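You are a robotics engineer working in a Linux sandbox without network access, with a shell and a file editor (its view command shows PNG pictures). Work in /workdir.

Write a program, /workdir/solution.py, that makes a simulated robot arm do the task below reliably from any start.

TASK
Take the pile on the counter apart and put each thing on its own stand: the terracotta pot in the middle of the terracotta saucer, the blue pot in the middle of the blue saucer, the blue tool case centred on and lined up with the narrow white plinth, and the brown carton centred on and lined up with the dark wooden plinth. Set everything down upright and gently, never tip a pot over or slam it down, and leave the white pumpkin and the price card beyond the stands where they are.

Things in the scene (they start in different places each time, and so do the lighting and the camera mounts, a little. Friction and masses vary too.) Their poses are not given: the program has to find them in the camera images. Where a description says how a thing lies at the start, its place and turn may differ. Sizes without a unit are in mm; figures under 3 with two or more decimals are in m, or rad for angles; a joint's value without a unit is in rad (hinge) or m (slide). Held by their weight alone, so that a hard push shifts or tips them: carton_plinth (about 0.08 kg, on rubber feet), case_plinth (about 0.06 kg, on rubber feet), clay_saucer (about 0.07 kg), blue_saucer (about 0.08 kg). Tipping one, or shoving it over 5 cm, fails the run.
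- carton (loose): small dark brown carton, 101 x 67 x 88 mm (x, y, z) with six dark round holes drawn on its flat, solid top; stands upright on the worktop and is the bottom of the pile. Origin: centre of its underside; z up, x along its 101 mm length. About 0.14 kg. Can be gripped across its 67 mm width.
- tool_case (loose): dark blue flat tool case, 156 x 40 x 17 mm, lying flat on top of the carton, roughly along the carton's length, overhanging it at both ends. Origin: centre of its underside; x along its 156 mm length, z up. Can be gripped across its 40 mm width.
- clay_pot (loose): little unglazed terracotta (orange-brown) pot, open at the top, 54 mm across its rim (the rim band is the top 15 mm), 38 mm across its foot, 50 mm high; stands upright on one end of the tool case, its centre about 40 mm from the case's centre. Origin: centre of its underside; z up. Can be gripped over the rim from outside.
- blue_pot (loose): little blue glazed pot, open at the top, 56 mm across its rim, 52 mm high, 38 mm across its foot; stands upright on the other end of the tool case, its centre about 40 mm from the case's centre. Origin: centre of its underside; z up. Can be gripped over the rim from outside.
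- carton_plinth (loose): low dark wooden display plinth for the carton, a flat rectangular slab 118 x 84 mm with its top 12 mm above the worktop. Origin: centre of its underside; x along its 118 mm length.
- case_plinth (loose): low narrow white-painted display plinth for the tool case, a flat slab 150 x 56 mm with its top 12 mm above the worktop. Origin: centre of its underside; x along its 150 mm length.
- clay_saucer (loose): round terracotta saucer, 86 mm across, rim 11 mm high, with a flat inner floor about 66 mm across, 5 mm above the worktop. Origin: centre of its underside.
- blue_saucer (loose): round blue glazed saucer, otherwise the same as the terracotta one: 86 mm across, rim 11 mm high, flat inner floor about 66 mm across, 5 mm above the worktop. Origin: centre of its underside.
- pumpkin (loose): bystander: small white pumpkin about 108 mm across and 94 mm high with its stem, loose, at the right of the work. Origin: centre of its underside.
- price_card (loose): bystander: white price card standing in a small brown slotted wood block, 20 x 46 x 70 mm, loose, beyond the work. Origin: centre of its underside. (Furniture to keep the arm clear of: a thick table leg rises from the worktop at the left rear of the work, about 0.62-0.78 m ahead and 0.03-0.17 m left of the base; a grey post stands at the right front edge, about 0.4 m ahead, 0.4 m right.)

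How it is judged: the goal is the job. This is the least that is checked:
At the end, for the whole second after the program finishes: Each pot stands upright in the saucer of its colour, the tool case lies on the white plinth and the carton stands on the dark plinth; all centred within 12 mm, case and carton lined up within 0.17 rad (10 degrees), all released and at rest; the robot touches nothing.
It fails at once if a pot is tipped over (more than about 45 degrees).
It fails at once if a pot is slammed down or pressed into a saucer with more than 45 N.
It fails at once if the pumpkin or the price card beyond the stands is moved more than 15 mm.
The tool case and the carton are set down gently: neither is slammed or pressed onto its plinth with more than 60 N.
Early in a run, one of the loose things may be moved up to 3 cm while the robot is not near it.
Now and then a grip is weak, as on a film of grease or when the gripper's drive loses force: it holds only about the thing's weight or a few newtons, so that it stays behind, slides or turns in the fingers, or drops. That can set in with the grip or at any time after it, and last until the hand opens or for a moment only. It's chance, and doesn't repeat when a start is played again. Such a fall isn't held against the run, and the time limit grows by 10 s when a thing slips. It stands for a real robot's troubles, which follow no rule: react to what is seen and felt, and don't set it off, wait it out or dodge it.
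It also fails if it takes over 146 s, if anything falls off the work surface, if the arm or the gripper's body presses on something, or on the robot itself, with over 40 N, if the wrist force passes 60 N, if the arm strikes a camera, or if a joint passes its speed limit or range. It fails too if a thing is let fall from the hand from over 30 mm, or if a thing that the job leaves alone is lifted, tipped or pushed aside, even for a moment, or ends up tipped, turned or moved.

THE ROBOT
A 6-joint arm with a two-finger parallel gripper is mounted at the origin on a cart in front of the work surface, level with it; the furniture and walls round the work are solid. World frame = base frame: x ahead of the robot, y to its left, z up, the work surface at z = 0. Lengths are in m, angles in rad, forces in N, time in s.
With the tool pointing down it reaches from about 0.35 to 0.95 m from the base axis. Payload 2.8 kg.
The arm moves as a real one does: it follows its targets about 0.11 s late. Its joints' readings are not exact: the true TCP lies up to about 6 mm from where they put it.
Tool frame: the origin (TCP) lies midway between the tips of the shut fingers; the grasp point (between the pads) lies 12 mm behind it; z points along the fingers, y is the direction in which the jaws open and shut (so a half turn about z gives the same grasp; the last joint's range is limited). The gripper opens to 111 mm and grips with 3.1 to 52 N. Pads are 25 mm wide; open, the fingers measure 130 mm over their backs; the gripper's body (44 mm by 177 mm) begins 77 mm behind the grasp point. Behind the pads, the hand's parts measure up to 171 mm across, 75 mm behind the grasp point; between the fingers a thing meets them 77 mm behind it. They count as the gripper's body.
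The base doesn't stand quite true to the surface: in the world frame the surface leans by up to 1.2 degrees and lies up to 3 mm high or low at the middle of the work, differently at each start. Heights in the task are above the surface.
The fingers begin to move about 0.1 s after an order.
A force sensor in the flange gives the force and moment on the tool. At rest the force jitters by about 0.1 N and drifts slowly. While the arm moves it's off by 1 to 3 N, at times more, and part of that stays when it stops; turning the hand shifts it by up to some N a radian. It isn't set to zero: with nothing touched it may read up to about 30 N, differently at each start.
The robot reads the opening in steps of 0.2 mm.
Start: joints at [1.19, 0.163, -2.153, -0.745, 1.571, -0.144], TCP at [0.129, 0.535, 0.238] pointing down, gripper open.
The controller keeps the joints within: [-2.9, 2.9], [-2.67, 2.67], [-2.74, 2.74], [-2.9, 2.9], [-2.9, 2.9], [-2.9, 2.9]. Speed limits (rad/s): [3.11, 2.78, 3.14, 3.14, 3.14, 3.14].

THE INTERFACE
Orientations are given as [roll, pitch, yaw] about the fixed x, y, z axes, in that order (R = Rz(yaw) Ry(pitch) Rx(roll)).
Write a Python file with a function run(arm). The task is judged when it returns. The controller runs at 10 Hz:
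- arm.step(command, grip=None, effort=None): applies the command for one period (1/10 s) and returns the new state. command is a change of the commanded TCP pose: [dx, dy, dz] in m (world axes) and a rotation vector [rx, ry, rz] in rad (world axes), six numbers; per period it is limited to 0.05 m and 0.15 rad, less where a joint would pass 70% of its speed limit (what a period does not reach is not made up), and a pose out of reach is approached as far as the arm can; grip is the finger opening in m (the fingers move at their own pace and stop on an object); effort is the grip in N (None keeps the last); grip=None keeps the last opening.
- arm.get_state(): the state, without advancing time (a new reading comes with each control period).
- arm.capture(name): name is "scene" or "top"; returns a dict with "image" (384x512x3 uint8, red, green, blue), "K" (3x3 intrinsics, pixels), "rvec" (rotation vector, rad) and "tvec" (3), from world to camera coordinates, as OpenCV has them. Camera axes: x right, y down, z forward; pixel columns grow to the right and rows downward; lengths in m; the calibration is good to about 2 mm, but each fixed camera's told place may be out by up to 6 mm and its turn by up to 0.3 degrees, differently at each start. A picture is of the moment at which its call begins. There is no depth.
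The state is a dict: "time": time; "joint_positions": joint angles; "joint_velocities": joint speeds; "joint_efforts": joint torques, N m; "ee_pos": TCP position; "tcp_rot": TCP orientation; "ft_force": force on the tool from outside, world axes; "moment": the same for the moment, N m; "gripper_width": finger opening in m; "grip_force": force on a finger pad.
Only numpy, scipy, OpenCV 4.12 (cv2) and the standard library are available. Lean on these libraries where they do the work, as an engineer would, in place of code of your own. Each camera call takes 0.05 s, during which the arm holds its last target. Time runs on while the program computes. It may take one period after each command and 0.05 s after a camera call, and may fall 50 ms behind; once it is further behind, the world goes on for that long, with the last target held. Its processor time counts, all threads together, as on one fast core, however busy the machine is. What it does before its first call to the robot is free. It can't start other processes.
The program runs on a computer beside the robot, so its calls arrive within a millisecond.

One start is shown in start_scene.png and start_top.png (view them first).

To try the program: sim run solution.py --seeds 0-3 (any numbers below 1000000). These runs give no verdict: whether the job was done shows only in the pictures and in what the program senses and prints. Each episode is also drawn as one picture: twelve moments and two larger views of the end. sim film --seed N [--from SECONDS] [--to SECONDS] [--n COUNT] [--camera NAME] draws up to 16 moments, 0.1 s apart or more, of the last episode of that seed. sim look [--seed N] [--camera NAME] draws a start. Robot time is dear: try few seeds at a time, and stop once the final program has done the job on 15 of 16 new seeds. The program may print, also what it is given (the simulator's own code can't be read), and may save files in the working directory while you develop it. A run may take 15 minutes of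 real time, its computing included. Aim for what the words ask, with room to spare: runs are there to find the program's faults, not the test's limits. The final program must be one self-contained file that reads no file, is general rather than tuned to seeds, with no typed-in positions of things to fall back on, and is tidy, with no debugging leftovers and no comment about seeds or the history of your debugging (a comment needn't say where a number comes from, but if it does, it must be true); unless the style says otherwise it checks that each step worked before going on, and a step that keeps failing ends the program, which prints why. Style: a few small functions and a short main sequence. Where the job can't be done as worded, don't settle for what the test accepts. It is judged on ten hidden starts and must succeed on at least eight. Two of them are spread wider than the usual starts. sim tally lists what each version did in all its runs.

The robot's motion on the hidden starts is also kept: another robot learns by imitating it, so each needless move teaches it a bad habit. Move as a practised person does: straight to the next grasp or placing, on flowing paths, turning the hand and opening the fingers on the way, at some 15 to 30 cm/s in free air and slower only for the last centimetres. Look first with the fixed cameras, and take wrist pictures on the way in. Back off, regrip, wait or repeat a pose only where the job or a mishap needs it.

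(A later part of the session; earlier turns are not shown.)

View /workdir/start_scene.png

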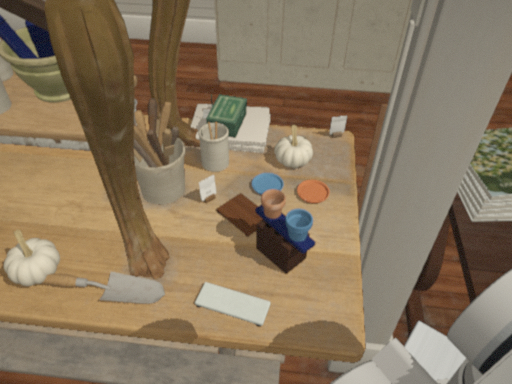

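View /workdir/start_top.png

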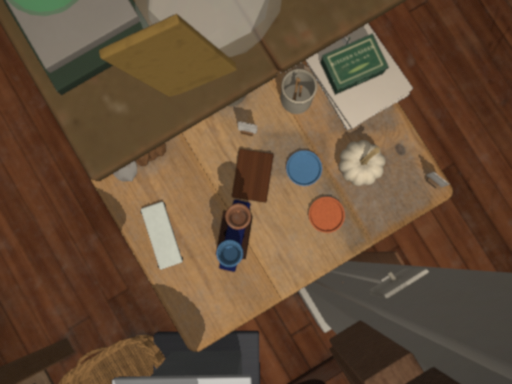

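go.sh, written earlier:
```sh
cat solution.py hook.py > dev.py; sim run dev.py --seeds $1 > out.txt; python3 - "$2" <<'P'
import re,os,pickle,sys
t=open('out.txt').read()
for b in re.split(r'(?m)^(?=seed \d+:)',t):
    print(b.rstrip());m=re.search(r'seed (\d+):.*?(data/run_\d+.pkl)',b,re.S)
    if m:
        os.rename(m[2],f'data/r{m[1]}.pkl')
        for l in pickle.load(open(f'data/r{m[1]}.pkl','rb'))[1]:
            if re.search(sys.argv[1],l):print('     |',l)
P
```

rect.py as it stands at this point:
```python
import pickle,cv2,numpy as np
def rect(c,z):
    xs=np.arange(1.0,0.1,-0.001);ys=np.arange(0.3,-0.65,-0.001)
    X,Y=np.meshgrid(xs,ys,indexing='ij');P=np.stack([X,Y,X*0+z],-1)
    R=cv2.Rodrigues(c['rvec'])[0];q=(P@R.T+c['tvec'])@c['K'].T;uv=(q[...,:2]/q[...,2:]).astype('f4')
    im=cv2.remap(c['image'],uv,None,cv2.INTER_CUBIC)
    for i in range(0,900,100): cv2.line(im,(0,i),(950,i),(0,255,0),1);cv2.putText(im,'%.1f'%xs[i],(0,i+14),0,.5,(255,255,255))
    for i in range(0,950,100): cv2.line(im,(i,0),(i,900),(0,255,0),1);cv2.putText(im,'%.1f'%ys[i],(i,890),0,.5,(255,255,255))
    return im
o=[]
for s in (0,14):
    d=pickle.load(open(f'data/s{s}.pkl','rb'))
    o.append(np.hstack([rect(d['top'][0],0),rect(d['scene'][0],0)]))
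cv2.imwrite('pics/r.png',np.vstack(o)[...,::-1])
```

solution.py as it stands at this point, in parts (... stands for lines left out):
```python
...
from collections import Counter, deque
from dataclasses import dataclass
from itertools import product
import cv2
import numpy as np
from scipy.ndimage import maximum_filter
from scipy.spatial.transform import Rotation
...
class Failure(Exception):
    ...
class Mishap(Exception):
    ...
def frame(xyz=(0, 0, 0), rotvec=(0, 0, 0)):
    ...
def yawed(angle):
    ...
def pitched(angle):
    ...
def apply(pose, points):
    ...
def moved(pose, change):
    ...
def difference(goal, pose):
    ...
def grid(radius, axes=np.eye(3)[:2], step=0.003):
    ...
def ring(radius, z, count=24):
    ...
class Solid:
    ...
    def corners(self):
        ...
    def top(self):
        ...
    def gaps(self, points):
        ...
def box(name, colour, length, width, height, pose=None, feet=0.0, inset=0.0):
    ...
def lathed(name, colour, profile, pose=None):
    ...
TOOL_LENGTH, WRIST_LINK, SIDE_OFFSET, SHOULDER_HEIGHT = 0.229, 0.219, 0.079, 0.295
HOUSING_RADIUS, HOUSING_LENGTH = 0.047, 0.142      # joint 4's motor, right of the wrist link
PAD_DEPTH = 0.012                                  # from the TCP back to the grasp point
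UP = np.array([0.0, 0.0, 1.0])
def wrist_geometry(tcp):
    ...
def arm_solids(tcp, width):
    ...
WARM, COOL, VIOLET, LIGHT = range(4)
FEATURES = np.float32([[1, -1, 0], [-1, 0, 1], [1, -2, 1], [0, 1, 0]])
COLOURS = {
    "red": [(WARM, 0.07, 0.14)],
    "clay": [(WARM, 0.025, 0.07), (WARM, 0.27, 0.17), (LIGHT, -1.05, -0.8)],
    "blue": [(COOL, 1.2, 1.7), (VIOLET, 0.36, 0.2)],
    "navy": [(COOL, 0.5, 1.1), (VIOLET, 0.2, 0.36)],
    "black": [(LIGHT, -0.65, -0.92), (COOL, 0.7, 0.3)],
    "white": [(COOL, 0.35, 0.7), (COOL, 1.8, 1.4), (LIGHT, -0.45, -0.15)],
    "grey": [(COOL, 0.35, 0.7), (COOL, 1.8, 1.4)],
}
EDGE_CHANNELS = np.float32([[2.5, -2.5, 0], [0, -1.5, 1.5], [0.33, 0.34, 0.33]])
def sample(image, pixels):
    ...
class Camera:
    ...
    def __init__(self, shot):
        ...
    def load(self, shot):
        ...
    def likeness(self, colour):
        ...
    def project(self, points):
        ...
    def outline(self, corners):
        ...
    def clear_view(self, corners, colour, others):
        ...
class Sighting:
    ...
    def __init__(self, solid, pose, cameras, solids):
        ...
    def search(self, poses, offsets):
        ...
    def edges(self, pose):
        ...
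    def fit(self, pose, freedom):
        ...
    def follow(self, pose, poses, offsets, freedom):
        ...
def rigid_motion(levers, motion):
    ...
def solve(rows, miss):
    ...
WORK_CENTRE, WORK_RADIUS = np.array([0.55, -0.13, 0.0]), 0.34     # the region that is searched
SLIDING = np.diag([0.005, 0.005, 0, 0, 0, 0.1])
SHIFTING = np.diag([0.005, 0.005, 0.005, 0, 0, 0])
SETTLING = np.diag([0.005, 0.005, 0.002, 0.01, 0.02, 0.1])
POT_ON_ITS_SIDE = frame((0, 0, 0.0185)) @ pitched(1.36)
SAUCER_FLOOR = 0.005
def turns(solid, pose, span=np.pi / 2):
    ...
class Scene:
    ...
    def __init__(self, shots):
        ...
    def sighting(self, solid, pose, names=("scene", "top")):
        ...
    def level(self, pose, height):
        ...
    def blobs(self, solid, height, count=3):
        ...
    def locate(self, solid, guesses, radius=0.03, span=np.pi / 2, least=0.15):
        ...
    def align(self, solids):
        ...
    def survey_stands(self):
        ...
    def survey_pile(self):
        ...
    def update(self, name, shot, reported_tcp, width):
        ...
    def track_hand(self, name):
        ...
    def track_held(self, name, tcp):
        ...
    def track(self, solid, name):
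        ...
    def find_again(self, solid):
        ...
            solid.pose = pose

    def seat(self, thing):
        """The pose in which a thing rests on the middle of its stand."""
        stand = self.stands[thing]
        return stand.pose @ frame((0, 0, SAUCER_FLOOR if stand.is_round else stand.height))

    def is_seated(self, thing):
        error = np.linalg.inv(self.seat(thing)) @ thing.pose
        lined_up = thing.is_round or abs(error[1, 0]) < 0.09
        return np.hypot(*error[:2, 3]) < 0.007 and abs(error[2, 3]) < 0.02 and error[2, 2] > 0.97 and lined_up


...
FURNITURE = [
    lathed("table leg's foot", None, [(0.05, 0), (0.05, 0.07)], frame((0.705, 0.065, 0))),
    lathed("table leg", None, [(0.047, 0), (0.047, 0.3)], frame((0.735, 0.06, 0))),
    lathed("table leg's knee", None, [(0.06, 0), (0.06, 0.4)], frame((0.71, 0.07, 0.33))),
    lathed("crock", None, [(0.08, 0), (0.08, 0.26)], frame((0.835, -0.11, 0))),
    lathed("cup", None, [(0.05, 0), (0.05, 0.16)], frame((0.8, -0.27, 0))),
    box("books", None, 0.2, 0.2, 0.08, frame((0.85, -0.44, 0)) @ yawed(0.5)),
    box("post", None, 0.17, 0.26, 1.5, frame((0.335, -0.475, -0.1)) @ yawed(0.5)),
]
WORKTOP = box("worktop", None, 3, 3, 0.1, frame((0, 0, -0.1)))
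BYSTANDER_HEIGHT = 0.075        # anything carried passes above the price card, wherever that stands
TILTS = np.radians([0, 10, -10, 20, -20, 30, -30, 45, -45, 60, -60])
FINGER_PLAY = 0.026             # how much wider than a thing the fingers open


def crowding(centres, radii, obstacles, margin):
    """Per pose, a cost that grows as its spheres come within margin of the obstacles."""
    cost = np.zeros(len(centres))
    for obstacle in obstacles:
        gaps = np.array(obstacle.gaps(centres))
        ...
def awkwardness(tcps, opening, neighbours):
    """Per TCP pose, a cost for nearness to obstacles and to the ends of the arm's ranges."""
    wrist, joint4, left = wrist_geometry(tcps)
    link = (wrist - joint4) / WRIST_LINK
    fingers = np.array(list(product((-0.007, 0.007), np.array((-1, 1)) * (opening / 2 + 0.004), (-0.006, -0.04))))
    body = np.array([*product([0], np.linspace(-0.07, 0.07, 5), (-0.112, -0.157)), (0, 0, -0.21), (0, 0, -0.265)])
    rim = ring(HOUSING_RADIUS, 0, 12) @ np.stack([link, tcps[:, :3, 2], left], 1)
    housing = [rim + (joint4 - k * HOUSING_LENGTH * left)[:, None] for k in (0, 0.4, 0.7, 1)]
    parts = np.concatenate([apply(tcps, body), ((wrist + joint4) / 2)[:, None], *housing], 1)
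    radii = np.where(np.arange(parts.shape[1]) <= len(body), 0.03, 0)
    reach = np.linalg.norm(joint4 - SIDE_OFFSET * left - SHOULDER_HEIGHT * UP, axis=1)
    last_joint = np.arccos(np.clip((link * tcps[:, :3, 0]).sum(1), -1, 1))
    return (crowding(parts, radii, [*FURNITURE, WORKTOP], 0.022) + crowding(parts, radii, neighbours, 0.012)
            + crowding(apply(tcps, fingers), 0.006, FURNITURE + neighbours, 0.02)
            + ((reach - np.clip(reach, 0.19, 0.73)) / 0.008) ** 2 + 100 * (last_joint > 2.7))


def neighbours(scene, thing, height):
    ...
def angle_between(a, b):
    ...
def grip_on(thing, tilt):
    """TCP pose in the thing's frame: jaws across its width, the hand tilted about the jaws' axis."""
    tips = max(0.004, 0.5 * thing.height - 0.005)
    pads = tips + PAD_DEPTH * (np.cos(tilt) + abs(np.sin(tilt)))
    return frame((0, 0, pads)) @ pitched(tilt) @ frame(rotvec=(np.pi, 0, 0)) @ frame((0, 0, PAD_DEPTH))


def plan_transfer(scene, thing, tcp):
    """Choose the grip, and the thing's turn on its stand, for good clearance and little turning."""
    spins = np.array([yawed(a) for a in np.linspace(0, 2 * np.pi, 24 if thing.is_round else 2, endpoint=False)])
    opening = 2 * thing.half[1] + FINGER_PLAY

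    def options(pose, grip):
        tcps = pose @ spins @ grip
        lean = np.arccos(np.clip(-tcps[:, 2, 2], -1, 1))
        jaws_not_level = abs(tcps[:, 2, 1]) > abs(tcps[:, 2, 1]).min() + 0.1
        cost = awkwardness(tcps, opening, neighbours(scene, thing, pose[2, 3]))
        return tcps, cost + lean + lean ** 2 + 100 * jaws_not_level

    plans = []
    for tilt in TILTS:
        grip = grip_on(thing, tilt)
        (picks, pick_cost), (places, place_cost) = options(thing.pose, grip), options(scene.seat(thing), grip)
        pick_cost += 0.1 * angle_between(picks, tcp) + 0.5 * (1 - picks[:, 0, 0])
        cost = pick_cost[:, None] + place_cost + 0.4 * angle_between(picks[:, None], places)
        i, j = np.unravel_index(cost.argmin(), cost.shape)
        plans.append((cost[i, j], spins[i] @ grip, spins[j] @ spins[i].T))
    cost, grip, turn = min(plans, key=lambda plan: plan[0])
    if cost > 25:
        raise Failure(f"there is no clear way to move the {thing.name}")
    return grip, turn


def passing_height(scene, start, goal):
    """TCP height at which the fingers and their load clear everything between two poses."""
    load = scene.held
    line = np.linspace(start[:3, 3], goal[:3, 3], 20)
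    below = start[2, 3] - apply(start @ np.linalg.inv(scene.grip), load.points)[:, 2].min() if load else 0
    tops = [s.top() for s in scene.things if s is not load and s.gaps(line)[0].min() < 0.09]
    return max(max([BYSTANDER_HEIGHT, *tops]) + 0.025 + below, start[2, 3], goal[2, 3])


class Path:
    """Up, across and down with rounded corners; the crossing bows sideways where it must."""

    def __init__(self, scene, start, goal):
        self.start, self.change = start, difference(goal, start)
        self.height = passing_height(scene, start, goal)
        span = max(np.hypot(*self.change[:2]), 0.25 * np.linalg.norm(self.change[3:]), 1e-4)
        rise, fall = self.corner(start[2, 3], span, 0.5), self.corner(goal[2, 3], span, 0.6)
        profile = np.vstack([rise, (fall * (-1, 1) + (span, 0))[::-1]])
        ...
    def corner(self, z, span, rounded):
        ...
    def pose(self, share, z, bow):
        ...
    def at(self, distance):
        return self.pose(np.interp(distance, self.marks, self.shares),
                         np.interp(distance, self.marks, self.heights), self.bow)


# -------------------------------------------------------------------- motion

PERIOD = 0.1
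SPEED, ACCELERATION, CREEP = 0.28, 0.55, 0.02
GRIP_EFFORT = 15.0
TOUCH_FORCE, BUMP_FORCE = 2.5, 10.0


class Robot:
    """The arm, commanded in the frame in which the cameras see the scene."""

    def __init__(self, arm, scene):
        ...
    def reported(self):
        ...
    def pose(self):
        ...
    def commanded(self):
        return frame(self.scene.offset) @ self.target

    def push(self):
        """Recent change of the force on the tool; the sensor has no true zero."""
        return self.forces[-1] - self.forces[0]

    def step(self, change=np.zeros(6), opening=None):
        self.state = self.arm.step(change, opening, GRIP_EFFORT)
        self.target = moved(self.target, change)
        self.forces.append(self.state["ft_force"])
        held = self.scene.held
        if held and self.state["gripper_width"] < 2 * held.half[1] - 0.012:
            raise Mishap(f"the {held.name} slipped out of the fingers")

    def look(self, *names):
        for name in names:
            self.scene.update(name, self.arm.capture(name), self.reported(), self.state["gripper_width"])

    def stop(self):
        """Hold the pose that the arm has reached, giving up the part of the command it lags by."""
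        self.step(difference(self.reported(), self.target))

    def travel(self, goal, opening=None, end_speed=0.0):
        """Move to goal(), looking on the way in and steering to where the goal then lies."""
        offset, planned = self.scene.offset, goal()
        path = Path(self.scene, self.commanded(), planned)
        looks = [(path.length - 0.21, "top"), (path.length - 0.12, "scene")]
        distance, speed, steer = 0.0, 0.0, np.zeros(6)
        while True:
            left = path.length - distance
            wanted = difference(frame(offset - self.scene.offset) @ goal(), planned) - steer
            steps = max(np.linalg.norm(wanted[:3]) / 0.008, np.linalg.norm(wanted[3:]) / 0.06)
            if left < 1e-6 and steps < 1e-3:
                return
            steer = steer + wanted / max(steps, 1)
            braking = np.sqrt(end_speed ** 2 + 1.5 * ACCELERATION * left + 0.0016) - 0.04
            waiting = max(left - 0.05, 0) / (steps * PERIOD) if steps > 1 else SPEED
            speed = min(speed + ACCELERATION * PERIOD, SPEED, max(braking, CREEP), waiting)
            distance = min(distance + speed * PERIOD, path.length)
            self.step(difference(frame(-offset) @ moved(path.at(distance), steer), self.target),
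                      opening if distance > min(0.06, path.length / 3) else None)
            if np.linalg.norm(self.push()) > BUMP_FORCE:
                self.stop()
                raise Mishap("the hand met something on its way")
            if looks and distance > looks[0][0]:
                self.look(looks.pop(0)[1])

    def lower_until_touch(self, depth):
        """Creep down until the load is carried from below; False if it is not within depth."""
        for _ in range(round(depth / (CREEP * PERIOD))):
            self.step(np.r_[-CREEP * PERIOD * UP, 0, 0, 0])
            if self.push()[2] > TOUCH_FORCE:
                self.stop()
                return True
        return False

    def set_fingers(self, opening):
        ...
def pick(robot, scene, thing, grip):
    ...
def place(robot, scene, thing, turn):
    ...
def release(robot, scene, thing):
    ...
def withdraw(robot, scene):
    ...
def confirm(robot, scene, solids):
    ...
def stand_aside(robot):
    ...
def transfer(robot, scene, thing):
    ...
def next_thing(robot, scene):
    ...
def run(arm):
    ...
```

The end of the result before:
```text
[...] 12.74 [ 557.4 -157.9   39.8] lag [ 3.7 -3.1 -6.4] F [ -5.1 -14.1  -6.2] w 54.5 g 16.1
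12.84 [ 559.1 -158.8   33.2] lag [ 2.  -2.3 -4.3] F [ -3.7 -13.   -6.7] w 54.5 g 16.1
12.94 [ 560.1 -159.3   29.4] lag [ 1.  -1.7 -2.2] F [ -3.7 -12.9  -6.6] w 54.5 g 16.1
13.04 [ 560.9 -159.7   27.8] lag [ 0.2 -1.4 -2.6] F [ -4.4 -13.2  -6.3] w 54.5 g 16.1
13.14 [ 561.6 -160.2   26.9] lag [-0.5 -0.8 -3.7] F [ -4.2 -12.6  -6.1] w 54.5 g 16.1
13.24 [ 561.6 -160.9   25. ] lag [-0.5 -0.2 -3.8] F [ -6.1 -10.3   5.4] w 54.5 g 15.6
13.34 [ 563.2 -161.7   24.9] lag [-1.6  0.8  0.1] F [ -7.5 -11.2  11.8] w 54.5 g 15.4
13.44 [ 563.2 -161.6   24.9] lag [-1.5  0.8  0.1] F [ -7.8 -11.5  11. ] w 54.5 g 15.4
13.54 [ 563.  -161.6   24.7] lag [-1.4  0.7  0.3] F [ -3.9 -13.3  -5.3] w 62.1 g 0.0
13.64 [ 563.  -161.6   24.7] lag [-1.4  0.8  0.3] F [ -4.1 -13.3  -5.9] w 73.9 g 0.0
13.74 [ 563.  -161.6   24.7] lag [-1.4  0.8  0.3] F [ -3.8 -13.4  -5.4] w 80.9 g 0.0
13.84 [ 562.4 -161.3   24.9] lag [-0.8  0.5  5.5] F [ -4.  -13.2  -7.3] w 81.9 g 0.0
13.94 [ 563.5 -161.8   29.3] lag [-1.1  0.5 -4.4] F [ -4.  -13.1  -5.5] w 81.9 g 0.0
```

```bash
cd /workdir; cat > ed.py <<'E'
s=open('solution.py').read()
def rep(a,b):
    global s
    assert s.count(a)==1,(s.count(a),a)
    s=s.replace(a,b)
def between(a,b,t):
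    global s
    i=s.index(a);j=s.index(b,i) if b else len(s);s=s[:i]+t+s[j:]
def save(): open('solution.py','w').write(s)
E
python3 - <<'E'
from ed import *
between('def plan_transfer','def passing_height','''def hand_options(scene, thing, pose, grip):
    """A thing's symmetric turns at a pose, with the TCP pose and the cost that each leads to."""
    spins = np.array([yawed(a) for a in np.linspace(0, 2 * np.pi, 24 if thing.is_round else 2, endpoint=False)])
    tcps = pose @ spins @ grip
    lean = np.arccos(np.clip(-tcps[:, 2, 2], -1, 1))
    jaws_not_level = abs(tcps[:, 2, 1]) > abs(tcps[:, 2, 1]).min() + 0.1
    cost = awkwardness(tcps, opening_for(thing), neighbours(scene, thing, pose[2, 3]))
    return spins, tcps, cost + lean + lean ** 2 + 100 * jaws_not_level


def choose_grip(scene, thing, tcp):
    """The grip that gives good clearance and little turning, at both the pick and the stand."""
    plans = []
    for tilt in TILTS:
        grip = grip_on(thing, tilt)
        spins, picks, pick_cost = hand_options(scene, thing, thing.pose, grip)
        _, places, place_cost = hand_options(scene, thing, scene.seat(thing), grip)
        onward = (place_cost + 0.4 * angle_between(picks[:, None], places)).min(1)
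        cost = pick_cost + onward + 0.1 * angle_between(picks, tcp) + 0.5 * (1 - picks[:, 0, 0])
        plans.append((cost.min(), spins[cost.argmin()] @ grip))
    cost, grip = min(plans, key=lambda plan: plan[0])
    if cost > 25:
        raise Failure(f"there is no clear way to move the {thing.name}")
    return grip


def choose_turn(scene, thing, tcp):
    """The held thing's best turn on its stand."""
    spins, places, cost = hand_options(scene, thing, scene.seat(thing), scene.grip)
    return spins[np.argmin(cost + 0.4 * angle_between(places, tcp))]


''')
between('def passing_height','class Path','''def passing_height(scene, start, goal):
    """TCP height at which the fingers and their load clear everything between two poses."""
    line = np.linspace(start[:3, 3], goal[:3, 3], 20)
    tops = [s.top() for s in scene.things if s is not scene.held and s.gaps(line)[0].min() < 0.09]
    below = above = 0
    if scene.held:
        heights = apply(start @ np.linalg.inv(scene.grip), scene.held.points)[:, 2] - start[2, 3]
        below, above = -heights.min(), heights.max()
    # Lifting by twice the grip's depth keeps the fingers from dragging a thing that stays behind.
    return max(max([BYSTANDER_HEIGHT, *tops]) + 0.028 + below, start[2, 3] + 2 * above, goal[2, 3])


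''')
rep('''FINGER_PLAY = 0.026             # how much wider than a thing the fingers open
''','''

def opening_for(thing):
    return 2 * thing.half[1] + 0.026
''')
rep('0.28, 0.55, 0.02','0.28, 0.45, 0.007')
rep('GRIP_EFFORT = 15.0','GRIP_EFFORT = 12.0')
rep('TOUCH_FORCE, BUMP_FORCE = 2.5, 10.0','TOUCH_FORCE, BUMP_FORCE = 2.0, 12.0')
between('''        held = self.scene.held
''','    def look','''        held = self.scene.held
        if held and self.state["gripper_width"] < 2 * held.half[1] - 0.012:
            self.scene.held, held.seen = None, False
            self.step(change / 2, opening_for(held))
            raise Mishap(f"the {held.name} slipped out of the fingers")

''')
between('    def stop(self)','    def travel','''    def stop(self, relief):
        """Give up the part of the command that the arm lags by, and ease off upwards."""
        self.step(difference(frame(relief * UP) @ self.reported(), self.target))

''')
rep('''        distance, speed, steer = 0.0, 0.0, np.zeros(6)
''','''        distance, speed, steer = 0.0, 0.0, np.zeros(6)
        self.forces.clear()
''')
rep('speed = min(speed + ACCELERATION * PERIOD, SPEED, max(braking, CREEP), waiting)','speed = min(2 * speed + 0.015, speed + ACCELERATION * PERIOD, SPEED, braking, waiting)')
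rep('np.sqrt(end_speed ** 2 + 1.5 * ACCELERATION * left + 0.0016) - 0.04','np.sqrt(1.6 * ACCELERATION * left + 0.06 ** 2) - 0.06 + CREEP')
rep(', opening=None, end_speed=0.0',', opening=None')
rep('''                self.stop()
                raise''','''                self.stop(0.002)
                raise''')
rep('''                self.stop()
                return True''','''                self.stop(0)
                return True''')
rep('''            steer = steer + wanted / max(steps, 1)
''','''            steer = steer + wanted / max(steps, 1)
            steps = max(steps, ((opening or 0) - self.state["gripper_width"]) / 0.01)
''')
rep('opening if distance > min(0.06, path.length / 3) else None','opening if distance > 0.06 or left < 0.1 else None')
between('def pick(',None,'''def pick(robot, scene, thing):
    grip = choose_grip(scene, thing, robot.pose())
    robot.travel(lambda: thing.pose @ grip, opening_for(thing))
    robot.set_fingers(0.0)
    wrong_width = abs(robot.state["gripper_width"] - 2 * thing.half[1]) > 0.008
    if wrong_width or robot.state["grip_force"] < GRIP_EFFORT / 2:
        robot.set_fingers(opening_for(thing))
        raise Mishap(f"no firm grip on the {thing.name}")
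    in_hand = np.linalg.inv(grip)       # the jaws centre the thing across, but not along, the pads
    in_hand[(0, 2), 3] = (np.linalg.inv(robot.pose()) @ thing.pose)[(0, 2), 3]
    scene.held, scene.grip = thing, np.linalg.inv(in_hand)


def place(robot, scene, thing):
    turn = choose_turn(scene, thing, robot.pose())
    robot.travel(lambda: frame(0.002 * UP) @ scene.seat(thing) @ turn @ scene.grip)
    if not robot.lower_until_touch(0.015):
        raise Mishap(f"the {thing.name} was not felt to touch its stand")
    scene.let_go(robot.pose())
    robot.set_fingers(opening_for(thing))


def look_from(robot, pose):
    robot.travel(lambda: pose)
    robot.step()
    robot.look("scene", "top")


def confirm(robot, scene, solids):
    """Make sure of where the solids are: raise the hand, then move it aside, only if need be."""
    raised = robot.commanded()
    raised[2, 3] = max(passing_height(scene, raised, raised), 0.15)
    for viewpoint in (raised, yawed(-0.45) @ robot.home):
        if not all(solid.seen for solid in solids):
            look_from(robot, viewpoint)
        for solid in solids:
            if not solid.seen:
                scene.find_again(solid)
    for solid in solids:
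        if not solid.seen:
            raise Failure(f"cannot find the {solid.name} in a pose in which it can be handled")


def transfer(robot, scene, thing):
    """One try at moving a thing to its stand."""
    try:
        if not scene.held:
            pick(robot, scene, thing)
        place(robot, scene, thing)
    except Mishap as mishap:
        print(f"{robot.state['time']:.1f} s: {mishap}")
        if not scene.held:
            thing.seen = False
            confirm(robot, scene, [thing])


def next_thing(robot, scene):
    """The topmost thing not yet on its stand, or None once all are seen to be there."""
    if scene.held:
        return scene.held
    for thing, stand in scene.stands.items():
        if not scene.is_seated(thing):
            confirm(robot, scene, [thing, stand])
            return thing
    confirm(robot, scene, list(scene.stands))
    return next((thing for thing in scene.stands if not scene.is_seated(thing)), None)


def run(arm):
    scene = Scene({name: arm.capture(name) for name in ("scene", "top")})
    robot, tries = Robot(arm, scene), Counter()
    try:
        scene.survey_stands()
        scene.survey_pile()
        while thing := next_thing(robot, scene):
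            tries[thing] += 1
            if tries[thing] > 5:
                raise Failure(f"the {thing.name} is not on its stand after five tries")
            transfer(robot, scene, thing)
        print("Done: each thing is on its stand.")
    except (Failure, Mishap) as reason:
        print(f"Stopped: {reason}.")
''')
rep('''    def is_seated''','''    def let_go(self, tcp):
        """Expect the held thing to stay where it is set down, until a picture confirms it."""
        thing, self.held = self.held, None
        height = (np.linalg.inv(self.worktop) @ self.seat(thing))[2, 3]
        thing.pose, thing.seen = self.level(tcp @ np.linalg.inv(self.grip), height), False

    def is_seated''')
save()
h=open('hook.py').read()
i=h.index('_pt=');j=h.index('_fa=')
h=h[:i]+'''_cg=choose_grip;_ct=choose_turn
_f=lambda T:'%s %s c=%.1f'%(T[:3,3]*1e3,Rotation.from_matrix(T[:3,:3]@np.diag([1,-1,-1])).as_euler('xyz',True),awkwardness(T[None],.08,[])[0])+(' TILT' if T[2,2]>-.992 else '')
def choose_grip(scene,thing,tcp):
    g=_cg(scene,thing,tcp);_say('PICK',thing.name,_f(thing.pose@g));return g
def choose_turn(scene,thing,tcp):
    t=_ct(scene,thing,tcp);_say('PLACE',thing.name,_f(scene.seat(thing)@t@scene.grip));return t
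_lt=Robot.lower_until_touch
def _low(s,d):
    f=s.state['ft_force'];r=_lt(s,d);sc=s.scene;_say('TOUCH',r,(s.pose()@np.linalg.inv(sc.grip)-sc.seat(sc.held))[:3,3]*1e3,'F',s.state['ft_force']-f);return r
Robot.lower_until_touch=_low
'''+h[j:]
open('hook.py','w').write(h)
E
cat > tp.py <<'E'
from solution import *
import solution as S,pickle,time
np.set_printoptions(precision=0,suppress=True,linewidth=220)
f=lambda T:'%s%s c=%.1f'%(T[:2,3]*1e3,Rotation.from_matrix(T[:3,:3]@np.diag([1,-1,-1])).as_euler('xyz',True)[1:],awkwardness(T[None],.08,[])[0])
for s in range(16):
    d=pickle.load(open(f'data/s{s}.pkl','rb'));sc=Scene({n:d[n][0] for n in('scene','top')});sc.survey_stands();sc.survey_pile()
    tcp=frame((.129,.535,.238))@yawed(1.334)@frame(rotvec=(np.pi,0,0));o=[]
    for th in sc.stands:
        t=time.time();g=choose_grip(sc,th,tcp);a=th.pose@g;p=Path(sc,tcp,a);t=time.time()-t;sc.held,sc.grip=th,g;b=sc.seat(th)@choose_turn(sc,th,a)@g;q=Path(sc,a,b);sc.let_go(b);tcp=b
        c=[awkwardness(np.array([x.at(d) for d in np.linspace(0,x.length,40)]),.08,[]).max() for x in(p,q)]
        if max(c)>.2 or a[2,2]>-.99 or b[0,0]<.9:print(s,th.name,f(a),f(b),'path %.1f %.1f'%tuple(c),p.bow[:2]*1e3,q.bow[:2]*1e3,'%dms'%(t*1e3))
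E
OMP_NUM_THREADS=1 python3 tp.py
```

```text
0 blue pot [682. -40.][-10.  13.] c=0.1 [ 636. -281.][-10. -15.] c=0.0 path 4.2 4.5 [-0.  0.] [-24.   5.] 38ms
0 tool case [644. -29.][-20. -19.] c=0.0 [479. -17.][-20. -12.] c=0.0 path 0.0 0.0 [-0.  0.] [-0. -0.] 21ms
0 carton [642. -28.][-10. -18.] c=1.0 [ 493. -268.][-10.  13.] c=0.0 path 1.0 1.0 [0. 0.] [ 0. -0.] 26ms
5 blue pot [ 585. -189.][-10. -30.] c=0.0 [ 532. -368.][-10. -29.] c=0.3 path 0.0 0.3 [ 0. -0.] [ 0. -0.] 37ms
5 tool case [ 624. -189.][-0. -0.] c=0.0 [446. -82.][-0. -3.] c=0.0 path 0.3 0.0 [-9.  5.] [-0. -0.] 22ms
6 tool case [ 609. -234.][-20.  16.] c=0.0 [708. -39.][-20.  18.] c=2.9 path 0.0 2.9 [0. 0.] [-0.  0.] 21ms
6 carton [ 607. -233.][ 0. 15.] c=0.0 [ 491. -115.][ 0. -0.] c=0.0 path 2.9 0.0 [ 0. -0.] [-0. -0.] 26ms
8 terracotta pot [ 580. -283.][-10.   8.] c=0.0 [ 407. -226.][-10.  15.] c=0.0 path 0.0 0.0 [0. 0.] [-0. -0.] 37ms
9 terracotta pot [572.  54.][ 0. 36.] c=0.0 [512. -70.][ 0. 47.] c=0.0 path 0.0 0.0 [0. 0.] [ 0. -0.] 37ms
9 blue pot [495.  46.][-10. -14.] c=0.0 [ 573. -311.][-10. -15.] c=0.0 path 0.0 0.0 [-0. -0.] [0. 0.] 37ms
12 tool case [517.  93.][-10.  14.] c=0.0 [ 536. -327.][-10.   7.] c=0.0 path 0.0 0.0 [-0. -0.] [0. 0.] 23ms
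12 carton [526.  91.][-30.  11.] c=0.0 [696. -61.][-30.  -7.] c=0.1 path 0.0 0.1 [-0. -0.] [0. 0.] 26ms
13 terracotta pot [ 603. -190.][-10.  -5.] c=0.0 [ 574. -309.][-10. -16.] c=0.0 path 0.0 0.0 [0. 0.] [ 0. -0.] 38ms
14 terracotta pot [ 526. -309.][ -0. -29.] c=0.0 [ 528. -206.][ -0. -31.] c=0.0 path 0.0 0.0 [0. 0.] [-0.  0.] 37ms
14 blue pot [ 606. -308.][10. -1.] c=0.0 [480. -52.][10. -0.] c=0.0 path 0.1 0.0 [0. 0.] [-0. -0.] 35ms
14 tool case [ 569. -310.][-10.   0.] c=0.0 [495.  52.][-10.  -9.] c=0.0 path 0.0 0.0 [0. 0.] [-0. -0.] 21ms
14 carton [ 569. -310.][-10.   5.] c=0.1 [ 687. -133.][-10.  13.] c=0.0 path 0.1 0.1 [0. 0.] [-0.  0.] 26ms
15 terracotta pot [445. -10.][ 21. -29.] c=0.0 [711. -59.][  21. -166.] c=0.0 path 0.0 0.0 [0. 0.] [0. 0.] 37ms
15 carton [492. -15.][-10.  -3.] c=0.0 [ 586. -286.][-10.   0.] c=0.0 path 0.0 0.0 [-0.  0.] [0. 0.] 25ms
```

```bash
cd /workdir; python3 - <<'E'
from ed import *
rep('''    last_joint = np.arccos(np.clip((link * tcps[:, :3, 0]).sum(1), -1, 1))
''','')
rep(' + 100 * (last_joint > 2.7))',')')
rep("to the ends of the arm's ranges","to the ends of the arm's reach")
rep('''    cost = awkwardness(tcps, opening_for(thing), neighbours(scene, thing, pose[2, 3]))
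    return spins, tcps, cost + lean + lean ** 2 + 100 * jaws_not_level
''','''    backwards = tcps[:, 1, 1] > 0.01        # the half turn that would risk the last joint's limit
    cost = np.maximum(awkwardness(tcps, opening_for(thing), neighbours(scene, thing, pose[2, 3])),
                      awkwardness(frame(0.07 * UP) @ tcps, opening_for(thing), []))
    return spins, tcps, cost + lean + lean ** 2 + 100 * (jaws_not_level | backwards)
''')
rep('0.5 * (1 - picks[:, 0, 0])','0.5 * (1 + picks[:, 1, 1])')
save()
E
OMP_NUM_THREADS=1 python3 tp.py | grep -E '^(0|6|15) '; bash go.sh 0,1,5 'PICK|PLACE|TOUCH|MOVED|SLID|LOST|FIND|seen'
```

```text
0 blue pot [683. -39.][-21.  28.] c=0.0 [ 638. -282.][-20. -15.] c=0.1 path 0.0 0.1 [-0.  0.] [ 0. -0.] 54ms
0 tool case [646. -29.][-30. -19.] c=0.0 [481. -17.][-30. -12.] c=0.0 path 0.1 0.0 [-0.  0.] [-0. -0.] 33ms
0 carton [642. -28.][-10. -18.] c=1.0 [ 493. -268.][-10.  13.] c=0.0 path 1.0 1.0 [0. 0.] [ 0. -0.] 34ms
6 tool case [ 609. -234.][-20.  16.] c=0.0 [708. -39.][-20.  18.] c=2.9 path 0.0 2.9 [0. 0.] [-0.  0.] 33ms
6 carton [ 607. -233.][ 0. 15.] c=0.0 [ 491. -115.][ 0. -0.] c=0.0 path 2.9 0.0 [ 0. -0.] [-0. -0.] 43ms
15 terracotta pot [451. -12.][-11.  15.] c=0.0 [709. -59.][-11.  15.] c=1.7 path 0.0 2.0 [0. 0.] [-12. -65.] 52ms
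15 blue pot [528. -12.][-0.  3.] c=0.0 [ 556. -159.][-0.  1.] c=0.0 path 1.7 0.0 [-14. -54.] [0. 0.] 52ms
15 carton [492. -15.][-10.  -3.] c=0.0 [ 586. -286.][-10.   0.] c=0.0 path 0.0 0.0 [-0.  0.] [0. 0.] 33ms

seed 0: ran (25.04 s, 0.34 s of it while the program computed)
  peaks (forces smoothed over 0.04 s; joint_speed as a share of its limit): {'wrist_N': 23.12, 'joint_speed': 0.4}
  printed:
    7.5 s: the hand met something on its way
    16.2 s: the hand met something on its way
    18.1 s: the hand met something on its way
    19.9 s: the hand met something on its way
    21.8 s: the hand met something on its way
    23.7 s: the hand met something on its way
    Stopped: the blue pot is not on its stand after five tries.
    data/run_1799216635690206097.pkl
     | 0.00 PICK terracotta pot [605.1 -13.3 126.3] [ 1.1 -0.4  7.7] c=0.0
     | 4.94 PLACE terracotta pot [ 427.4 -110.9   25.4] [ 1.1 -0.2  2.2] c=0.0
     | 6.49 look scene 51ms off [ 1.9 -1.7 -0. ] MOVED white plinth [ 9.5 13.3  0. ] [-0.  0.  0.]
     | 7.54 PLACE terracotta pot [ 427.4 -110.9   25.4] [ 1.1 -0.2  2.2] c=0.0
     | 8.29 look scene 23ms off [ 0.4 -2.6  1.4] SLID terracotta pot [7.  0.  8.3] [ 0.   2.8 -0. ]
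     | 10.14 TOUCH True [ 0.6  0.3 -1.3] F [-3.5  2.4 13.2]
     | 10.54 PICK blue pot [683.3 -38.9 131.3] [  1.  -20.7  27.9] c=0.0 TILT
     | 11.74 look top 25ms off [ 0.2 -2.9  1.4] MOVED terracotta pot [-3.2 -0.1  0. ] [0. 0. 0.] seen terracotta pot
     | 13.64 PLACE blue pot [ 638.6 -281.7   27.7] [  1.2 -19.9 -15.2] c=0.1 TILT
     | 15.09 look scene 29ms off [ 1.6 -1.3  1.7] SLID blue pot [-2.3 -0.  -6.1] [-0.   0.9  0. ]
     | 16.24 PLACE blue pot [ 642.1 -284.9   22.5] [  1.1 -18.7 -30.1] c=0.0 TILT
     | 18.14 PLACE blue pot [ 642.1 -284.9   22.5] [  1.1 -18.7 -30.1] c=0.0 TILT
     | 19.94 PLACE blue pot [ 642.1 -284.9   22.5] [  1.1 -18.7 -30.1] c=0.0 TILT
     | 20.69 look scene 38ms off [-1.5 -2.   1.2] SLID blue pot [4.7 0.  4.1] [ 0.   2.6 -0. ]
     | 21.84 PLACE blue pot [ 638.  -282.6   24.6] [  1.1 -16.1 -30.1] c=0.0 TILT
seed 1: ran (39.95 s, 0.35 s of it while the program computed)
  peaks (forces smoothed over 0.04 s; joint_speed as a share of its limit): {'wrist_N': 14.7, 'joint_speed': 0.45}
  printed:
    Done: each thing is on its stand.
    data/run_1799216652126082608.pkl
     | 0.00 PICK terracotta pot [585.1 -41.5 124.7] [0.7 0.5 4.1] c=0.0
     | 4.95 PLACE terracotta pot [413.5 -94.7  26.5] [0.7 0.5 0.7] c=0.0
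     | 5.95 look top 30ms off [0.9 1.1 1.8] MOVED dark plinth [ -8.7 -18.8   0. ] [0.  0.  0.2]
     | 7.95 TOUCH True [1.2 0.2 1.3] F [-2.7  3.1 14.3]
     | 8.35 PICK blue pot [505.2 -41.4 126.1] [0.7 0.5 3. ] c=0.0
     | 9.40 look scene 15ms off [-0.5  1.2  1.9] seen terracotta pot
     | 10.95 PLACE blue pot [ 561.1 -159.9   25.6] [0.7 0.5 0.8] c=0.0
     | 13.55 TOUCH True [0.1 0.6 1.8] F [-1.7  1.2 11.1]
     | 13.85 PICK tool case [543.9 -39.7  92. ] [0.7 0.5 0.1] c=0.0
     | 14.70 look scene 46ms off [-0.2  1.5  1.7] MOVED blue pot [-1.3  3.3  0. ] [0. 0. 0.] seen blue pot
     | 16.25 PLACE tool case [ 610.4 -269.    14.2] [0.8 0.4 6.9] c=0.0
     | 17.15 look top 31ms off [0.2 1.6 1.8] MOVED carton [-0.2 15.3  0. ] [ 0.   0.  -2.9]
     | 18.95 TOUCH True [ 1.1 -0.2  2.4] F [-3.5  2.6  9.3]
     | 19.25 PICK carton [543.1 -28.1  38.8] [ 0.7  0.5 -4.3] c=0.0
     | 20.25 look top 43ms off [0.3 1.7 1.5] MOVED tool case [  2.2 -11.    0. ] [-0.  -0.  -0.2] seen tool case MOVED carton [ 0.7 -1.4  0. ] [0.  0.  1.4]
     | 20.60 look scene 30ms off [0.  1.5 1.4] MOVED white plinth [  1.5 -13.2   0. ] [ 0.   0.  -0.6]
     | 22.25 PLACE carton [ 430.2 -261.4   50.6] [0.7 0.4 2.7] c=0.0
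     | 25.05 TOUCH True [0.7 0.7 2.7] F [-2.5  2.3  9.9]
     | 25.45 look top 27ms off [-0.4  1.7  1.1] MOVED carton [7.  8.2 0. ] [ 0.  -0.  -0.1] seen carton
     | 25.60 look scene 27ms off [-0.4  1.8  1. ] LOST carton
     | 26.75 look top 28ms off [-0.4  1.5  1.2] seen carton
     | 26.75 PICK carton [ 436.9 -252.4   49.1] [0.7 0.4 2.6] c=0.0
     | 27.10 look scene 30ms off [-0.4  1.5  1.5] LOST carton
     | 28.75 PLACE carton [ 430.1 -261.4   50.5] [0.7 0.4 2.7] c=0.0
     | 28.85 look top 31ms off [-0.5  1.9  1.5] seen carton
     | 29.50 look scene 32ms off [-0.5  1.9  1.5] SLID carton [-5.3  0.  -2. ] [ 0.   0.3 -0. ]
     | 30.95 TOUCH True [ 1.1 -0.4  2.1] F [-3.3  2.4 12.5]
     | 32.65 look scene 30ms off [-0.6  1.8  1.7] seen carton
     | 32.65 look top 27ms off [-0.1  1.6  1.5] MOVED carton [6.7 9.8 0. ] [ 0.  -0.   0.2]
     | 32.65 PICK carton [ 437.  -252.    49.1] [0.7 0.4 2.9] c=0.0
     | 33.00 look scene 36ms off [-0.2  1.6  1.5] LOST carton
     | 34.65 PLACE carton [ 429.9 -261.4   50.5] [0.7 0.4 2.7] c=0.0
     | 34.75 look top 31ms off [-0.4  2.   1.6] seen carton
     | 35.40 look scene 34ms off [-0.5  2.   1.5] SLID carton [-6.  -0.   2.7] [ 0.   1.2 -0. ]
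     | 36.85 TOUCH True [ 1.  -0.3  1.8] F [-3.1  2.7 10. ]
     | 38.55 look scene 31ms off [-0.3  1.8  1.4] seen carton
seed 5: ran (18.58 s, 0.33 s of it while the program computed)
  peaks (forces smoothed over 0.04 s; joint_speed as a share of its limit): {'wrist_N': 28.81, 'joint_speed': 0.25}
  printed:
    16.9 s: the hand met something on its way
    Stopped: the hand met something on its way.
    data/run_1799216625423314488.pkl
seed 0 drawn, picture: /workdir/pics/film_21_0.png
seed 1 drawn, picture: /workdir/pics/film_21_1.png
seed 5 drawn, picture: /workdir/pics/film_21_5.png
3 run
     | 0.00 PICK terracotta pot [ 664.8 -191.5  123.5] [ 0.6 -0.3 15.6] c=0.0
     | 3.63 look top 43ms off [ 3.3 -2.8  0.7] MOVED white plinth [ 19.  -13.7   0. ] [-0.   0.  -0.1]
     | 5.53 PLACE terracotta pot [590.2  14.4  26.8] [ 0.5 -0.3 19.7] c=0.0
     | 8.43 TOUCH True [-1.3  0.6  1.4] F [ 0.2 -0.9  2.1]
     | 8.83 PICK blue pot [ 585.4 -189.1  126.3] [  0.6  -9.8 -30.3] c=0.0 TILT
     | 9.83 look top 15ms off [ 3.  -2.4  2.2] seen terracotta pot
     | 11.83 PLACE blue pot [ 532.  -368.1   25.7] [  0.6  -9.8 -29.6] c=0.3 TILT
     | 13.08 look scene 35ms off [ 1.7 -1.5  3.4] SLID blue pot [ 5.   0.  -1.1] [ 0.   2.6 -0. ]
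     | 14.43 TOUCH True [ 0.7 -0.2  2.9] F [-0.1  0.1  4. ]
     | 14.73 PICK tool case [ 624.3 -189.4   90.4] [ 0.6 -0.1 -0.1] c=0.0
     | 15.88 look scene 22ms off [ 1.4 -1.7  4. ] seen blue pot
```

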